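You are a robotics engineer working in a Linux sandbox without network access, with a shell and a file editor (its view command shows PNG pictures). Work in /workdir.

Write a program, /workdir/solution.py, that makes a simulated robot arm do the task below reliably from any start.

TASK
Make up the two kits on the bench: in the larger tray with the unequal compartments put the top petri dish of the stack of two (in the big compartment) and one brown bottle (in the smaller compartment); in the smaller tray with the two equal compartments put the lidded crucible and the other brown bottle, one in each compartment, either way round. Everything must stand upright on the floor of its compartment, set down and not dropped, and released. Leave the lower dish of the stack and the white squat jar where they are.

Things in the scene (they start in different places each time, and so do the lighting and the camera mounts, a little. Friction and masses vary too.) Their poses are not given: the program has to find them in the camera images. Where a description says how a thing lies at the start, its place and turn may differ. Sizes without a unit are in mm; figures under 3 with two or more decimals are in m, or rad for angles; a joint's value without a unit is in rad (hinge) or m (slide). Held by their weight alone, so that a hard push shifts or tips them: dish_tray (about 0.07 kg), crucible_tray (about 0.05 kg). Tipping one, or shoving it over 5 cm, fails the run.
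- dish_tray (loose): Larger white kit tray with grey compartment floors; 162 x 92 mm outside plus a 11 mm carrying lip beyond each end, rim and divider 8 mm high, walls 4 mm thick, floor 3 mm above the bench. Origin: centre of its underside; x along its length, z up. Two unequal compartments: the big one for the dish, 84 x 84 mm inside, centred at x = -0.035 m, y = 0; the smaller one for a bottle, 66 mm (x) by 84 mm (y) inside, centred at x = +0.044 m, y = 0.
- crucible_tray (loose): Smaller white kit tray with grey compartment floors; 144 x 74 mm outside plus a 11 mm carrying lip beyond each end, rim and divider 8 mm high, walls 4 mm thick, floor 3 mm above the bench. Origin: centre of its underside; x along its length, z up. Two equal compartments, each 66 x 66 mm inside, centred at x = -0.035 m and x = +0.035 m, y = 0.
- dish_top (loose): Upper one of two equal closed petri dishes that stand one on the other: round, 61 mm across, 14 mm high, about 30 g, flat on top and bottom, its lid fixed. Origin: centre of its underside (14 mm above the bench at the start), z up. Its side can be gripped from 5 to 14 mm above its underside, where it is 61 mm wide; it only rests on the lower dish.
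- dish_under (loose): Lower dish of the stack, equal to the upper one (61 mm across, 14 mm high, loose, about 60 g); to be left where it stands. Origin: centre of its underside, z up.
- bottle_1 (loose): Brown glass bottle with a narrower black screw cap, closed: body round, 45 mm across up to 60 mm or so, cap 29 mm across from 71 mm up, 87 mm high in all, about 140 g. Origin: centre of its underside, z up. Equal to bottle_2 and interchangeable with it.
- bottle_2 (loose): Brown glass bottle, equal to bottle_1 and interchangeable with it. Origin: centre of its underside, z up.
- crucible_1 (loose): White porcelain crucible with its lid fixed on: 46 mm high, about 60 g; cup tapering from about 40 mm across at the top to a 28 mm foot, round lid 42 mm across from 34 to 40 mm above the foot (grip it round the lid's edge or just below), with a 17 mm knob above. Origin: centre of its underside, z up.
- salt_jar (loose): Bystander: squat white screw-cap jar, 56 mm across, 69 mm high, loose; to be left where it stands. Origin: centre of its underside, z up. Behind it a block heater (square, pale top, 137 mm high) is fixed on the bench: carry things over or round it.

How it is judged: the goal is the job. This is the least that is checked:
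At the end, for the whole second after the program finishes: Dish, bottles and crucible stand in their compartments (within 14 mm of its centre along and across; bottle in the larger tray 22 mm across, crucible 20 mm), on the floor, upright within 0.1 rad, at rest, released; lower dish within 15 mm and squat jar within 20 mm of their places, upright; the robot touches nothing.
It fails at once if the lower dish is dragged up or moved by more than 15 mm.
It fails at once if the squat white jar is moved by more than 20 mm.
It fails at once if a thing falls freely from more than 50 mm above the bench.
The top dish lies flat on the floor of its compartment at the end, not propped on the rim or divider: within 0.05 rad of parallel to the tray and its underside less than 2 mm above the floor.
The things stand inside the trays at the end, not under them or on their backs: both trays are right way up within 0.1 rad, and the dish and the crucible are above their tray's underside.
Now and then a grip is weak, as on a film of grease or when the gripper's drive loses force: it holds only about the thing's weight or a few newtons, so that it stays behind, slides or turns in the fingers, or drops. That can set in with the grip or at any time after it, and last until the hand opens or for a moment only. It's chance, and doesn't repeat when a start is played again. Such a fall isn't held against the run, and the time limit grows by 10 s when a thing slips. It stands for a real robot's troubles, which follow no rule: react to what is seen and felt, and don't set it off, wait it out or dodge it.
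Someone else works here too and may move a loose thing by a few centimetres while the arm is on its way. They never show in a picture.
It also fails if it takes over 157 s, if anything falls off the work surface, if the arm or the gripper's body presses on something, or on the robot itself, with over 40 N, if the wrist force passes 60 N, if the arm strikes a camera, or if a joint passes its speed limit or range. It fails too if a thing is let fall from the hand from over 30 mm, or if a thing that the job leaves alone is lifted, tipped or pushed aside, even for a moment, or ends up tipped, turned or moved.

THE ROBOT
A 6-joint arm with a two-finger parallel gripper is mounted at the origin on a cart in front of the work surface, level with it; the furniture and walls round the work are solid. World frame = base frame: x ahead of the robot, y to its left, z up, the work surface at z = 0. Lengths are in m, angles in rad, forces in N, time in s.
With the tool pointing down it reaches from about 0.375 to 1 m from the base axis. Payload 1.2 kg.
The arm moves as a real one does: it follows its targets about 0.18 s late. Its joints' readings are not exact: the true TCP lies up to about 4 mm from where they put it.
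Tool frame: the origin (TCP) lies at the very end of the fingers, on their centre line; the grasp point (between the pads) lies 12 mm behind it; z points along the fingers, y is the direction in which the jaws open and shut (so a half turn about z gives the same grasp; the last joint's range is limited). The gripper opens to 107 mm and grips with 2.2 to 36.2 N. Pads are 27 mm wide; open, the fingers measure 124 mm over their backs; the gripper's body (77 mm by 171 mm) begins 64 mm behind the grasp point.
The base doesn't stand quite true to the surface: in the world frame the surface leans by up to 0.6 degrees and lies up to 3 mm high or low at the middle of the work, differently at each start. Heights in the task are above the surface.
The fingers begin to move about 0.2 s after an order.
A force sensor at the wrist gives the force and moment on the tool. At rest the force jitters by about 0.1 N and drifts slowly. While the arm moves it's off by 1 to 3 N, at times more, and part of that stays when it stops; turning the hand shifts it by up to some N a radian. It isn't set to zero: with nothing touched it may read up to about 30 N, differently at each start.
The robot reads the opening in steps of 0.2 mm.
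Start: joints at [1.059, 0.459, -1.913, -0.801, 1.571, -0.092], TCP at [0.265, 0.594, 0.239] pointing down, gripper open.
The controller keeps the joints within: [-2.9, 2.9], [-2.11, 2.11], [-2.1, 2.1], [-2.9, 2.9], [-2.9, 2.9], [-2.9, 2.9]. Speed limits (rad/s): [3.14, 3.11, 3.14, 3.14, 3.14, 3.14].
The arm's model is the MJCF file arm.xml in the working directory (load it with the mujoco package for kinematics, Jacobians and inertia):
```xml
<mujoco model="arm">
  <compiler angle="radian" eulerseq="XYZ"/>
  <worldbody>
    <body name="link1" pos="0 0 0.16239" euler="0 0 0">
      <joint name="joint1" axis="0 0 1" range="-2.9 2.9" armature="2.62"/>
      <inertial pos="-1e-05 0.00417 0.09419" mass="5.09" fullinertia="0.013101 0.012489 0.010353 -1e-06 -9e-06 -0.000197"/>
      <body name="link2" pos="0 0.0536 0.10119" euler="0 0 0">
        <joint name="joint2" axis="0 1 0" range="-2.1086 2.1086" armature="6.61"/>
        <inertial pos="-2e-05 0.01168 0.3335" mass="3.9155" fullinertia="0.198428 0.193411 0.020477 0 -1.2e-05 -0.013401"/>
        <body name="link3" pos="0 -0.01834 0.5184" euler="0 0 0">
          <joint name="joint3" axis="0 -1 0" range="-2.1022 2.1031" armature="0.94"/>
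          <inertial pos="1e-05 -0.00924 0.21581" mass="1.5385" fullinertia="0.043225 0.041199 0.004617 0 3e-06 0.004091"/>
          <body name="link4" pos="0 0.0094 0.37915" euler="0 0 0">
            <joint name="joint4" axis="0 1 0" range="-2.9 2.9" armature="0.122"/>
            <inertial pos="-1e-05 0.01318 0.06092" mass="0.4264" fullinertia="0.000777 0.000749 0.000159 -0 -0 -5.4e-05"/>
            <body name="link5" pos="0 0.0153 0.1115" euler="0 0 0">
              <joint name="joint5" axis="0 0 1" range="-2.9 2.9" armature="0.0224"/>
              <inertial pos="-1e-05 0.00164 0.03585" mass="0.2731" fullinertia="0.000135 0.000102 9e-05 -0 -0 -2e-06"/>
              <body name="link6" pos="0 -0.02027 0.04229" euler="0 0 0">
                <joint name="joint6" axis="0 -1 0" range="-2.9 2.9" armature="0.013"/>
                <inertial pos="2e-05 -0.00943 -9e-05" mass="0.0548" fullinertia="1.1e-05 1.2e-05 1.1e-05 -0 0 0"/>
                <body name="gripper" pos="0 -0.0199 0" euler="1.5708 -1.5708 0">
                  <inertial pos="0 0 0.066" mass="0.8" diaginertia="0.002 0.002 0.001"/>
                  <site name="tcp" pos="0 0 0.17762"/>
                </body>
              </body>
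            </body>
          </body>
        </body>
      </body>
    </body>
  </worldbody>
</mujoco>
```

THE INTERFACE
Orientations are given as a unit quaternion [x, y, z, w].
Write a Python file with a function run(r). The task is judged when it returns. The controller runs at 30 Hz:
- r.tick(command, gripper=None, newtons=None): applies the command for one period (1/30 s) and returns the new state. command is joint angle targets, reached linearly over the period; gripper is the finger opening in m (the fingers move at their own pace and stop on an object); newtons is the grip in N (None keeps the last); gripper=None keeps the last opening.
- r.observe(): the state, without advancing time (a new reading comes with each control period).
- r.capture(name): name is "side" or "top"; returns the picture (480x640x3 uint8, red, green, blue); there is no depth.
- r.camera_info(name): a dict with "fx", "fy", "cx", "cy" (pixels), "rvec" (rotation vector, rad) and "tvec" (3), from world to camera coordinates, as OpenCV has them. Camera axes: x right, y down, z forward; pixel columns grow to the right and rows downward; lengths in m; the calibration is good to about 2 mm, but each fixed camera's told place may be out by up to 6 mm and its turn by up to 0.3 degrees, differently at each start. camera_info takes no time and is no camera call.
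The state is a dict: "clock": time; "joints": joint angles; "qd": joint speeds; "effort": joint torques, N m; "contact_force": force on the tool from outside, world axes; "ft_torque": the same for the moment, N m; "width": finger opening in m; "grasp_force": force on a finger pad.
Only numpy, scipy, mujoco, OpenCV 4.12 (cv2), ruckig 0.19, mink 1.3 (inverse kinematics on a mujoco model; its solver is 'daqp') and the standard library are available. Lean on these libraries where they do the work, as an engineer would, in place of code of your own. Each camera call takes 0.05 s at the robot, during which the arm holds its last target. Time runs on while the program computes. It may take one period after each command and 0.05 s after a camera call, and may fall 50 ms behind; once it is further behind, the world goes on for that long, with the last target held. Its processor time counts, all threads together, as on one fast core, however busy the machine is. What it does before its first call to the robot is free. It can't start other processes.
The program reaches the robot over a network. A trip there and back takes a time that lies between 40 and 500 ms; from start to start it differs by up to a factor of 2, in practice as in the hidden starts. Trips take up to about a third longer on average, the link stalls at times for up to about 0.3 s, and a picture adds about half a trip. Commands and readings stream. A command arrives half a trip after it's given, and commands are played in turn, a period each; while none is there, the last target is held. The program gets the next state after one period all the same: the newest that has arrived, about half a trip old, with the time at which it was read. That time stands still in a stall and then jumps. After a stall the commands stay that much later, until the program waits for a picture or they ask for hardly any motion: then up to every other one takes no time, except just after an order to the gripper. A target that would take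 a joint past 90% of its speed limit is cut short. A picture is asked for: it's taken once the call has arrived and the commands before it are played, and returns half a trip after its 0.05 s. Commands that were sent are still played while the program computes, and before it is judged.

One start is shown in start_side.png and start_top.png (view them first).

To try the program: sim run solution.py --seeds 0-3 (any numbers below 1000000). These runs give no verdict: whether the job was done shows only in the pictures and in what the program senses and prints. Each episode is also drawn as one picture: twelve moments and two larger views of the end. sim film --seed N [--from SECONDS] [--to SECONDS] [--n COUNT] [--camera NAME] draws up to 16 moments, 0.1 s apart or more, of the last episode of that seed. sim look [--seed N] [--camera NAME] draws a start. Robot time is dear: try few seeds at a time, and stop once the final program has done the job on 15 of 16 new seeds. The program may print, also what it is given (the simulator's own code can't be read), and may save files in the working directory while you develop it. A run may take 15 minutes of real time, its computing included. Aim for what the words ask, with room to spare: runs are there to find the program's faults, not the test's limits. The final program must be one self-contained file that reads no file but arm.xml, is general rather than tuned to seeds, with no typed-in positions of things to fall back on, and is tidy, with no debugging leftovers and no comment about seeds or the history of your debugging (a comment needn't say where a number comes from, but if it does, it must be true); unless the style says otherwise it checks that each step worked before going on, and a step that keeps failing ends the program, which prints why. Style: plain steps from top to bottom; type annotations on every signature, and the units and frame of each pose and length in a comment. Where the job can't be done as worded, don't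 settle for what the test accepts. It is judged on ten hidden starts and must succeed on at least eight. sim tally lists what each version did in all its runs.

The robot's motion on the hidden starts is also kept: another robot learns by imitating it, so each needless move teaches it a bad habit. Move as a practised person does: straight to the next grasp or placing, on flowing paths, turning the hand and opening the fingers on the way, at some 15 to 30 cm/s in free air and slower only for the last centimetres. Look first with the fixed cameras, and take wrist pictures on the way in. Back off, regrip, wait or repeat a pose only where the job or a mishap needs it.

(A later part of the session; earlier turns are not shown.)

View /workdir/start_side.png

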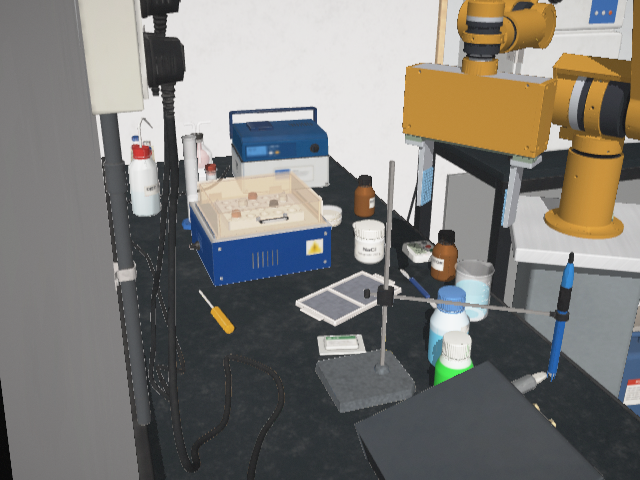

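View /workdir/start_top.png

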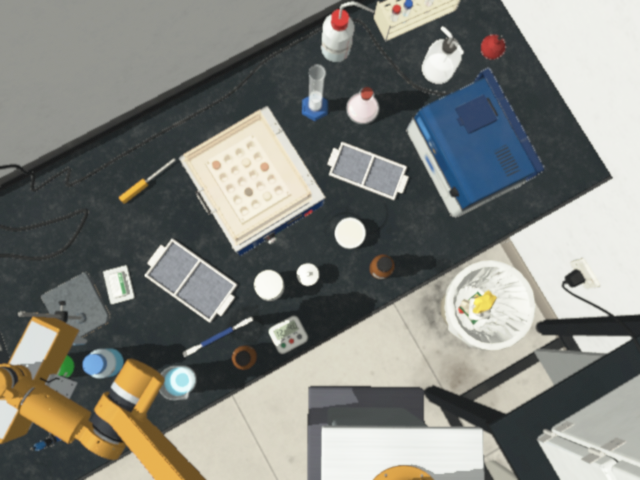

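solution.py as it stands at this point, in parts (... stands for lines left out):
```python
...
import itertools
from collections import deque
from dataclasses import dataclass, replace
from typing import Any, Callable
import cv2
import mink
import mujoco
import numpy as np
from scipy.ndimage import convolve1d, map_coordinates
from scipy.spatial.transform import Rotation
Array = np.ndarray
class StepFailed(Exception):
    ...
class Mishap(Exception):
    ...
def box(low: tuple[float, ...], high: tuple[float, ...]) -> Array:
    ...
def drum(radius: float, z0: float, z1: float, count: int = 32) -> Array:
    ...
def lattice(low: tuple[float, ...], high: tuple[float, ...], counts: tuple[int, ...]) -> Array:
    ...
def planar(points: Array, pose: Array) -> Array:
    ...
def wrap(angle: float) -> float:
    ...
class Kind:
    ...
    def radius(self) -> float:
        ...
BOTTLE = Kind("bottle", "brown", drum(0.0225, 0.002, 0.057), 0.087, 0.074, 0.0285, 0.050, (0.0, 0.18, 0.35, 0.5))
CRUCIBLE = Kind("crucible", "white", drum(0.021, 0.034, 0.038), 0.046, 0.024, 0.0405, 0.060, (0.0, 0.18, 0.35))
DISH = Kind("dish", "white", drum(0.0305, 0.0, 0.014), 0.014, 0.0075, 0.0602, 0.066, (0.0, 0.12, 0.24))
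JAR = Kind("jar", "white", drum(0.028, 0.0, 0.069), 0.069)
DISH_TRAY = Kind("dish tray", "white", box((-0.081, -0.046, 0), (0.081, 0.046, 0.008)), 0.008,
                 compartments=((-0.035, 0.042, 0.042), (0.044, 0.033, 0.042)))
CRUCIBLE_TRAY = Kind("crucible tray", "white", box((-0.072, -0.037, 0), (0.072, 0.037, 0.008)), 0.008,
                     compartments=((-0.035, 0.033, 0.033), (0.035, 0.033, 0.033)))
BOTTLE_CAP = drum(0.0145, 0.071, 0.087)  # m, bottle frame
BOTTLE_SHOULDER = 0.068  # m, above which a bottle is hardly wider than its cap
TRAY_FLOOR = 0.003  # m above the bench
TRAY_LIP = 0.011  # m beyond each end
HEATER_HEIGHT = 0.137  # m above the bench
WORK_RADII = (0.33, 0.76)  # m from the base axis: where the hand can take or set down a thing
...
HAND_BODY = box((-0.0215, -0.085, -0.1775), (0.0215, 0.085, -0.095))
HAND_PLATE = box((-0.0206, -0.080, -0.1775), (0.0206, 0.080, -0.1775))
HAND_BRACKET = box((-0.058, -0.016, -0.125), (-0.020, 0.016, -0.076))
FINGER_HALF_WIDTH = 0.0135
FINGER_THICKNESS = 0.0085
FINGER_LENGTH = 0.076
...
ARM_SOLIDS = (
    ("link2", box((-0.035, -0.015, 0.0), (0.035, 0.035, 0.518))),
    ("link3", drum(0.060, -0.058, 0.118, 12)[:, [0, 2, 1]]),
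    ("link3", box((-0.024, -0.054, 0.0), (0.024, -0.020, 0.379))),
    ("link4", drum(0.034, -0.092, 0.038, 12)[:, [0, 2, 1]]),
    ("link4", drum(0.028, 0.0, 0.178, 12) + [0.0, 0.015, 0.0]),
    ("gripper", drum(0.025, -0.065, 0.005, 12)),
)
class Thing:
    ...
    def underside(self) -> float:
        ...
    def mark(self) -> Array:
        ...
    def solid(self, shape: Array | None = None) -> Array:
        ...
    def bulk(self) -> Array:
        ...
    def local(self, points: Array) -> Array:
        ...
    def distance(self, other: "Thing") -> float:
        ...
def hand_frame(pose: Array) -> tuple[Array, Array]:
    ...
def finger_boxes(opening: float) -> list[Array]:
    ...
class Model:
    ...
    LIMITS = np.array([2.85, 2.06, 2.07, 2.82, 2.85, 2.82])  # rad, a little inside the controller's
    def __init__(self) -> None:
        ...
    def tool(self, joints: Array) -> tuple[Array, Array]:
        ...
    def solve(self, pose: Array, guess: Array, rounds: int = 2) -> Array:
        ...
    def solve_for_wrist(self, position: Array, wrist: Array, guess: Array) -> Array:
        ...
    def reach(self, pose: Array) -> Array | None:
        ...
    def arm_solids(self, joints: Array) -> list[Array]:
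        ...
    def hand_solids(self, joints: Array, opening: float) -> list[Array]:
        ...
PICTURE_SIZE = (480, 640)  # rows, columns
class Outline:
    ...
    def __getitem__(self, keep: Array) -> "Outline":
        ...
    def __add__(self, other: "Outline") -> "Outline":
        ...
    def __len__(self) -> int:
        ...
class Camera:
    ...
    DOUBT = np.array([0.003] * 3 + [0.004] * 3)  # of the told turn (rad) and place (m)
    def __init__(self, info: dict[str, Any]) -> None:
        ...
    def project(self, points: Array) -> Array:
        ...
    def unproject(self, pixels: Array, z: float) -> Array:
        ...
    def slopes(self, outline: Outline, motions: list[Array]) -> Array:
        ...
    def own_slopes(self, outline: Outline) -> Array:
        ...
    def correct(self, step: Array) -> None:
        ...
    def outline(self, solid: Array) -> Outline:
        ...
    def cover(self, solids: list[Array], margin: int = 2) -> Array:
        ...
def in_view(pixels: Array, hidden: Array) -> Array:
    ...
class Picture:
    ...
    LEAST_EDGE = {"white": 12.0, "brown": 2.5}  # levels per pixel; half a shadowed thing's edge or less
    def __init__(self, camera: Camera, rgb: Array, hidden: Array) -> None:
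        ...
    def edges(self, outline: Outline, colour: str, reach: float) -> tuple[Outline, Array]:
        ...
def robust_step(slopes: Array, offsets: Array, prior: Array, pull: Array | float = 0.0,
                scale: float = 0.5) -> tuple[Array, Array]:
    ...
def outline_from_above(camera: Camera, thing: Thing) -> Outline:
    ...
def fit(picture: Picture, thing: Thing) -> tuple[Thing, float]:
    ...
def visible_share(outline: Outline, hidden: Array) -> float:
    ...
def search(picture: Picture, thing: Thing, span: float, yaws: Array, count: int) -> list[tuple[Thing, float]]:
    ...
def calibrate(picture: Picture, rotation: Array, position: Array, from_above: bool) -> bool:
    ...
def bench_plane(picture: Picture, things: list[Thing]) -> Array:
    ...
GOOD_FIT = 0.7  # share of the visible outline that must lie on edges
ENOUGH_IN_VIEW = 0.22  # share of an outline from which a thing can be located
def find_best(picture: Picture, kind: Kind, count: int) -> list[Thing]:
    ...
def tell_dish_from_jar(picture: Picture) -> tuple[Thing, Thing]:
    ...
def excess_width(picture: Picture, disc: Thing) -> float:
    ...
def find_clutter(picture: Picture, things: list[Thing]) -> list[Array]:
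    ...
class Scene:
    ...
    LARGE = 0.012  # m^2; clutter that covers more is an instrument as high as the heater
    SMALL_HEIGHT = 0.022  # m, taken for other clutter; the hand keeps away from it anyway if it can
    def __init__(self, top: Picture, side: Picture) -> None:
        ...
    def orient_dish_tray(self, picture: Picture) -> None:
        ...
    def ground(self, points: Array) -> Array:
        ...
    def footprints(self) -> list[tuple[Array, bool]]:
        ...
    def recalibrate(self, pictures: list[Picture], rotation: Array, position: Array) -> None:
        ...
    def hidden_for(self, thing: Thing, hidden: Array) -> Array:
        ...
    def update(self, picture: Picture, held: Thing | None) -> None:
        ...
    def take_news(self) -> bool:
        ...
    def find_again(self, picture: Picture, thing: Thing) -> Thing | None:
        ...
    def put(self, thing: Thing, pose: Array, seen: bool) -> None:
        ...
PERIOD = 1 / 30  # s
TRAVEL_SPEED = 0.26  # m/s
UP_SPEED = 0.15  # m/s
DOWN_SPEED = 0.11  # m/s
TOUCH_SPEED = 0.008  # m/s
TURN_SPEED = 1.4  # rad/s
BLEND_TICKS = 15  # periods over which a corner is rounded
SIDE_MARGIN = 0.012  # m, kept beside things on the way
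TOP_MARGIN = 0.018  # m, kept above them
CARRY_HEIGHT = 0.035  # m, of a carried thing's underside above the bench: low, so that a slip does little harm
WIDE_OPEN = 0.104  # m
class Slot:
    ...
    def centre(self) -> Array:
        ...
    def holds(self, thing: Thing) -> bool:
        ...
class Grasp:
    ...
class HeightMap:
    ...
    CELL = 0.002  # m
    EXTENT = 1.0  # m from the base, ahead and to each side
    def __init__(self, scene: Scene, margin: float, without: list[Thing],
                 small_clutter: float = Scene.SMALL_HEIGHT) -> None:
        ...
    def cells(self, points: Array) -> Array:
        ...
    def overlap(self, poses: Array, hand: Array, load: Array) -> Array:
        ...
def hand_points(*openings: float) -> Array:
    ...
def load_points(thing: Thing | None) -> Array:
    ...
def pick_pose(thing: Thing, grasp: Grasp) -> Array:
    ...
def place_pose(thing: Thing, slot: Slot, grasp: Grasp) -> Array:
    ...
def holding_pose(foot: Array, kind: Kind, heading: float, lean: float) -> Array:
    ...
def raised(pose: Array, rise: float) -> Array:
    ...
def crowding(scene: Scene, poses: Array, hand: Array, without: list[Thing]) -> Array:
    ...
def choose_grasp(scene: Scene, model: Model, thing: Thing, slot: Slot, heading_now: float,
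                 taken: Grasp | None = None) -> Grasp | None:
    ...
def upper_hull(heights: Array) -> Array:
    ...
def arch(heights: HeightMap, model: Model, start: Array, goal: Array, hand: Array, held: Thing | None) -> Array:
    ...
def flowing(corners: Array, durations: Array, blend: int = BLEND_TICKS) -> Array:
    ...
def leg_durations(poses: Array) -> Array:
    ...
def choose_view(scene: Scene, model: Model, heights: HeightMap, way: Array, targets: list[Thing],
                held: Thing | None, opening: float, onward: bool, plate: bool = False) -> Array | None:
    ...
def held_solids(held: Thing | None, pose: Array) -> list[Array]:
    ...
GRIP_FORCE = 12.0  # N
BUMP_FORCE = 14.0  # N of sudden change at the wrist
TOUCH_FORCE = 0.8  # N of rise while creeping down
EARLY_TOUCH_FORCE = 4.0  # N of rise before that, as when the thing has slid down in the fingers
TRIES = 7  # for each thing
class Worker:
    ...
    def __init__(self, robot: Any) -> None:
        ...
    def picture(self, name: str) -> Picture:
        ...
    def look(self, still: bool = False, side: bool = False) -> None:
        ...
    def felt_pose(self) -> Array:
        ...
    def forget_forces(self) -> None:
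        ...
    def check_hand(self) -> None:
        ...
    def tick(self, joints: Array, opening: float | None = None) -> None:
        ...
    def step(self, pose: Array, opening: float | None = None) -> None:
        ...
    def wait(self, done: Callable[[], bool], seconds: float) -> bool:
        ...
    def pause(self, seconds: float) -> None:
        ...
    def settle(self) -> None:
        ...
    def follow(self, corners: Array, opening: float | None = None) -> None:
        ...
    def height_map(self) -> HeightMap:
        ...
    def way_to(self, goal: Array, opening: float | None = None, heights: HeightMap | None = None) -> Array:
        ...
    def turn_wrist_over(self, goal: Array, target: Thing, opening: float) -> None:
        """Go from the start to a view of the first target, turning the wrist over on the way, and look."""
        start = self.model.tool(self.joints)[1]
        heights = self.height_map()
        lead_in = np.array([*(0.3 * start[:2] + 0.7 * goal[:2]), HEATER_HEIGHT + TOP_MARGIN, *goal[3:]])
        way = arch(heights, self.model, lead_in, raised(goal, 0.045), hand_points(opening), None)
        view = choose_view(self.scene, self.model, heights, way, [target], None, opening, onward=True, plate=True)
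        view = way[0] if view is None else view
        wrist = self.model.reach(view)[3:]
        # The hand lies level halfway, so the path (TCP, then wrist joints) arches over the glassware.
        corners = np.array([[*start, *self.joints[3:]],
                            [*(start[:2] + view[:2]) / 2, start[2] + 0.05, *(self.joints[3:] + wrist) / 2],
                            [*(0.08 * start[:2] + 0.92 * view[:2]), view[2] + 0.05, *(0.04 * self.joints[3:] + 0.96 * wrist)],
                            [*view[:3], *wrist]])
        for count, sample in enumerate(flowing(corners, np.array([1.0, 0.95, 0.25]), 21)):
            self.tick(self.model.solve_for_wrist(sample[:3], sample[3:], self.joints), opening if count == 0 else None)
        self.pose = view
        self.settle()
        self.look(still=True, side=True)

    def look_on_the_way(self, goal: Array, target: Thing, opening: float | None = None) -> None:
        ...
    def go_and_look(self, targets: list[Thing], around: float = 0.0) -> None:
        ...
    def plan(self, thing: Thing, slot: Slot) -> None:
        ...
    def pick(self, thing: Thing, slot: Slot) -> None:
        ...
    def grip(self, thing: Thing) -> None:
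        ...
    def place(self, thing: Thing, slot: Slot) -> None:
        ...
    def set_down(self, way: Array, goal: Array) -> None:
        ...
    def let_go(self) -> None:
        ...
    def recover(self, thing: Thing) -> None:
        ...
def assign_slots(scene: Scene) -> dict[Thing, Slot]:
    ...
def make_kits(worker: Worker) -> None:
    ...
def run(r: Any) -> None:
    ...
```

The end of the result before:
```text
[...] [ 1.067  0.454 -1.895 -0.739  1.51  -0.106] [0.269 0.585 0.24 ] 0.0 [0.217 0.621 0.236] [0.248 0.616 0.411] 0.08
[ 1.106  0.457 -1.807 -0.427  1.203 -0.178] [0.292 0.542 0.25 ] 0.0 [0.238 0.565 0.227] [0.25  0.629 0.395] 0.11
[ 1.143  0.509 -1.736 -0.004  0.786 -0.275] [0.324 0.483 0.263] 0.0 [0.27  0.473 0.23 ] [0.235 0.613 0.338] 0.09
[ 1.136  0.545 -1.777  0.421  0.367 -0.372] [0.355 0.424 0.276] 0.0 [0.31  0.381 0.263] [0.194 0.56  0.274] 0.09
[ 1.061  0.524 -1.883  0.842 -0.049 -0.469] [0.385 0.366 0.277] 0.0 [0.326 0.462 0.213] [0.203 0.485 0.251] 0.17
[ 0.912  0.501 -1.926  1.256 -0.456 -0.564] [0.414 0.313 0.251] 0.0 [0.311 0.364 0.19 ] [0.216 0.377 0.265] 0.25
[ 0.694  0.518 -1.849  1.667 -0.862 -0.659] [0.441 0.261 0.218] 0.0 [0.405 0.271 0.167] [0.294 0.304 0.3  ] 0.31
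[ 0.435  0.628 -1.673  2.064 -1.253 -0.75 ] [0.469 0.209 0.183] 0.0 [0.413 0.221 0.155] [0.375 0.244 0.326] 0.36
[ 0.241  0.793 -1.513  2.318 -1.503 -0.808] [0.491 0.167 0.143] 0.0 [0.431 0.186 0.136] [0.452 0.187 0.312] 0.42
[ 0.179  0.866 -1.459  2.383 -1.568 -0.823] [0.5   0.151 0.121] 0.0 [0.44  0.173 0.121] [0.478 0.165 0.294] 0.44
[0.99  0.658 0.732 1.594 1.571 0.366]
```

```bash
cd /workdir; sed -i 's/start\[2\] + 0.05,/start[2] + 0.06,/' solution.py; sim run dev.py --seeds 2-7
```

```text
seed 2: ran (17.39 s, 0.28 s of it while the program computed)
  peaks (forces smoothed over 0.04 s; joint_speed as a share of its limit): {'wrist_N': 1.69, 'joint_speed': 0.49}
  printed:
      0.6   view bottle (0.25, 'DETOUR 0.20')
      7.0 picked bottle [ 0.424   0.2295  0.0764 -0.0798  0.18  ] w 0.0285 cost 1.9 open 0.104
      7.0 no clear way within the arm's reach
      8.3 no clear way within the arm's reach
      9.6 no clear way within the arm's reach
     10.9 no clear way within the arm's reach
     12.1 no clear way within the arm's reach
     13.4 no clear way within the arm's reach
     14.7 no clear way within the arm's reach
     16.0 FAILED the bottle is still not seen in its compartment after 7 tries
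     16.0 plane [ 2.8911  9.1371 -1.4426] final []
    weak []
    log 0.21520
seed 3: ran (39.62 s, 0.41 s of it while the program computed)
  peaks (forces smoothed over 0.04 s; joint_speed as a share of its limit): {'wrist_N': 12.23, 'joint_speed': 0.54}; upsets: ['dish_tray was moved 25 mm at 8.2 s']
  printed:
      0.5   view bottle (0.19, 'DETOUR 0.27')
      6.7 picked bottle [ 0.419   0.0536  0.0721 -0.6475  0.    ] w 0.0285 cost 0.5 open 0.104
      6.7   view dish tray (0.18, 'on')
      8.9 the dish tray has moved by 25 mm
     10.9   down dz mm 1.5 peak z 0.135 [ 0.4461  0.4872  0.0762 -0.5006  0.    ]
     11.4   view bottle (0.22, 'on')
     15.5 picked bottle [ 0.5143  0.0422  0.0731 -0.4888  0.    ] w 0.0285 cost 0.1 open 0.104
     15.5   view crucible tray (0.16, 'on')
     17.7   down dz mm 2.6 peak z 0.109 [ 0.6747  0.0833  0.0772 -0.4479  0.    ]
     18.2   view crucible (0.12, 'DETOUR 0.11')
     21.8 picked crucible [ 0.517   0.1215  0.0237 -1.6673  0.    ] w 0.04 cost 1.1 open 0.104
     21.8   view crucible tray (0.08, 'on')
     24.7   down dz mm 0.6 peak z 0.059 [ 0.6239  0.0357  0.0272 -1.8436  0.    ]
     25.2   view dish (0.15, 'on')
     28.3 picked dish [ 0.4876  0.2008  0.0213 -2.27    0.    ] w 0.0601 cost 1.3 open 0.104
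     28.3   view dish tray (0.13, 'on')
     31.4   down dz mm 2.8 peak z 0.047 [ 0.4059  0.4196  0.0109 -1.8595  0.    ]
     38.1 FAILED the bottle is still not seen in its compartment after 7 tries
     38.1 plane [ 5.6038  3.8117 -3.6548] final [('bottle', [0.5, -0.6]), ('bottle', [1.4, 0.0]), ('crucible', [1.1, 0.1]), ('dish', [1.1, 0.4])]
    weak [(21.8, 0.9)]
    log 0.20558
seed 4: ran (38.15 s, 0.33 s of it while the program computed)
  peaks (forces smoothed over 0.04 s; joint_speed as a share of its limit): {'wrist_N': 11.59, 'joint_speed': 0.5}
  printed:
      0.5   view bottle (0.19, 'on')
      6.6 picked bottle [0.3914 0.1564 0.0807 0.0006 0.    ] w 0.0285 cost 0.3 open 0.104
      6.6   view crucible tray (0.19, 'on')
     10.2   down dz mm 0.3 peak z 0.121 [0.4555 0.4528 0.0833 0.0247 0.    ]
     10.8   view bottle (0.21, 'on')
     14.4 picked bottle [0.4558 0.0964 0.0805 0.3985 0.18  ] w 0.0285 cost 0.4 open 0.104
     14.4   view dish tray (0.17, 'on')
     17.7   down dz mm -0.4 peak z 0.116 [0.6629 0.0784 0.0834 0.3076 0.18  ]
     18.3   view crucible (0.16, 'on')
     21.9 picked crucible [0.4405 0.2982 0.0303 0.405  0.35  ] w 0.0399 cost 0.4 open 0.104
     21.9   view crucible tray (0.13, 'on')
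     23.6   down dz mm 2.4 peak z 0.065 [0.4061 0.4048 0.0334 0.4034 0.35  ]
     24.1   view dish (0.2, 'on')
     28.0 picked dish [0.4834 0.0047 0.0275 0.1997 0.    ] w 0.0601 cost 0.4 open 0.104
     28.0   view dish tray (0.07, 'on')
     30.8   down dz mm 0.6 peak z 0.048 [0.6073 0.0278 0.0158 0.0452 0.    ]
     36.7 FAILED the bottle is still not seen in its compartment after 7 tries
     36.7 plane [-4.5912  0.8154  8.1617] final [('bottle', [-0.6, -0.3]), ('bottle', [-4.2, 2.2]), ('crucible', [0.3, -1.0]), ('dish', [-0.4, 0.5])]
    weak [(22.1, 5.8)]
    log 0.20751
seed 5: ran (20.3 s, 0.47 s of it while the program computed)
  peaks (forces smoothed over 0.04 s; joint_speed as a share of its limit): {'wrist_N': 9.63, 'joint_speed': 0.52}
  printed:
      0.8   view bottle (0.17, 'on')
      7.0 picked bottle [0.4044 0.3016 0.0771 0.634  0.    ] w 0.0285 cost 0.4 open 0.104
      7.0   view dish tray (0.18, 'on')
      9.3   down dz mm 1.3 peak z 0.113 [0.4905 0.4738 0.081  0.763  0.    ]
      9.9 no clear way within the arm's reach
     11.2 no clear way within the arm's reach
     12.5 no clear way within the arm's reach
     13.9   view bottle (0.18, 'on')
     17.7 picked bottle [0.4298 0.1468 0.0759 0.7091 0.    ] w 0.0285 cost 0.1 open 0.104
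     17.7   view crucible tray None
     18.4 the bottle slipped
     18.8 FAILED the bottle is still not seen in its compartment after 7 tries
     18.8 plane [-0.0798  8.2471  0.7698] final [('bottle', [-0.6, -0.3])]
    weak [(17.8, 6.1), (18.2, 5.0)]
    log 0.20668
seed 6: ran (40.93 s, 0.6 s of it while the program computed)
  peaks (forces smoothed over 0.04 s; joint_speed as a share of its limit): {'wrist_N': 10.43, 'joint_speed': 0.52}
  printed:
      0.5   view bottle (0.21, 'on')
      6.7 picked bottle [0.5421 0.1205 0.0794 0.2106 0.    ] w 0.0285 cost 0.1 open 0.104
      6.7   view crucible tray (0.16, 'on')
     10.4   down dz mm 1.1 peak z 0.123 [0.4676 0.4401 0.0829 0.179  0.    ]
     10.9   view bottle (0.25, 'on')
     15.4 picked bottle [ 0.5188 -0.0517  0.079  -0.2896  0.    ] w 0.0285 cost 0.3 open 0.104
     15.4   view dish tray (0.13, 'on')
     18.8   down dz mm -0.1 peak z 0.114 [ 0.6709  0.0965  0.0819 -0.2379  0.    ]
     19.3   view crucible (0.17, 'DETOUR 0.05')
     23.1 picked crucible [0.4623 0.1027 0.0294 0.9806 0.18  ] w 0.0397 cost 0.9 open 0.104
     23.1   view crucible tray (0.12, 'on')
     26.6   down dz mm 0.2 peak z 0.072 [0.4226 0.3864 0.0332 0.5493 0.18  ]
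     27.1   view dish (0.14, 'on')
     30.1 picked dish [0.4345 0.2121 0.0272 0.2646 0.    ] w 0.0601 cost 0.5 open 0.104
     30.1   view dish tray (0.22, 'on')
     33.6   down dz mm -0.4 peak z 0.048 [0.6221 0.0329 0.0155 0.2435 0.    ]
     39.5 FAILED the bottle is still not seen in its compartment after 7 tries
     39.5 plane [-1.0951  2.786   5.5422] final [('bottle', [-0.0, -0.1]), ('bottle', [0.5, -1.6]), ('crucible', [0.8, 0.7]), ('dish', [-1.5, 0.1])]
    weak []
    log 0.17705
seed 7: ran (39.42 s, 0.54 s of it while the program computed)
  peaks (forces smoothed over 0.04 s; joint_speed as a share of its limit): {'wrist_N': 12.65, 'joint_speed': 0.5}
  printed:
      0.5   view bottle (0.16, 'DETOUR 0.03')
      6.7 picked bottle [0.2899 0.3076 0.0793 0.238  0.    ] w 0.0285 cost 1.5 open 0.104
      6.7   view dish tray None
      9.1   down dz mm 3.1 peak z 0.119 [ 0.4935  0.4536  0.0822 -0.4005  0.    ]
      9.6   view bottle (0.2, 'on')
     13.4 picked bottle [ 0.4301  0.0927  0.0781 -0.3579  0.18  ] w 0.0285 cost 0.3 open 0.104
     13.4   view crucible tray (0.12, 'on')
     16.9   down dz mm 2.9 peak z 0.118 [ 0.7098  0.1306  0.0807 -0.3885  0.18  ]
     17.4   view crucible (0.19, 'on')
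     21.1 picked crucible [0.4518 0.2612 0.0281 0.9048 0.18  ] w 0.0391 cost 1.1 open 0.104
     21.1   view crucible tray (0.08, 'on')
     24.7   down dz mm 1.0 peak z 0.071 [0.6877 0.0652 0.0306 0.8547 0.18  ]
     25.3   view dish (0.2, 'on')
     28.7 picked dish [0.4496 0.1756 0.0252 0.1818 0.12  ] w 0.0599 cost 1.1 open 0.104
     28.7   view dish tray (0.14, 'on')
     31.8   down dz mm 1.2 peak z 0.047 [0.4383 0.3976 0.0153 0.1653 0.12  ]
     38.0 FAILED the bottle is still not seen in its compartment after 7 tries
     38.0 plane [0.4978 4.2935 2.7523] final [('bottle', [0.4, -0.4]), ('bottle', [0.1, 1.3]), ('crucible', [0.0, -0.1]), ('dish', [1.0, 2.4])]
    weak []
    log 0.18388
seed 2 drawn, picture: /workdir/pics/film_21_2.png
seed 3 drawn, picture: /workdir/pics/film_21_3.png
seed 4 drawn, picture: /workdir/pics/film_21_4.png
seed 5 drawn, picture: /workdir/pics/film_21_5.png
seed 6 drawn, picture: /workdir/pics/film_21_6.png
seed 7 drawn, picture: /workdir/pics/film_21_7.png
6 run
```

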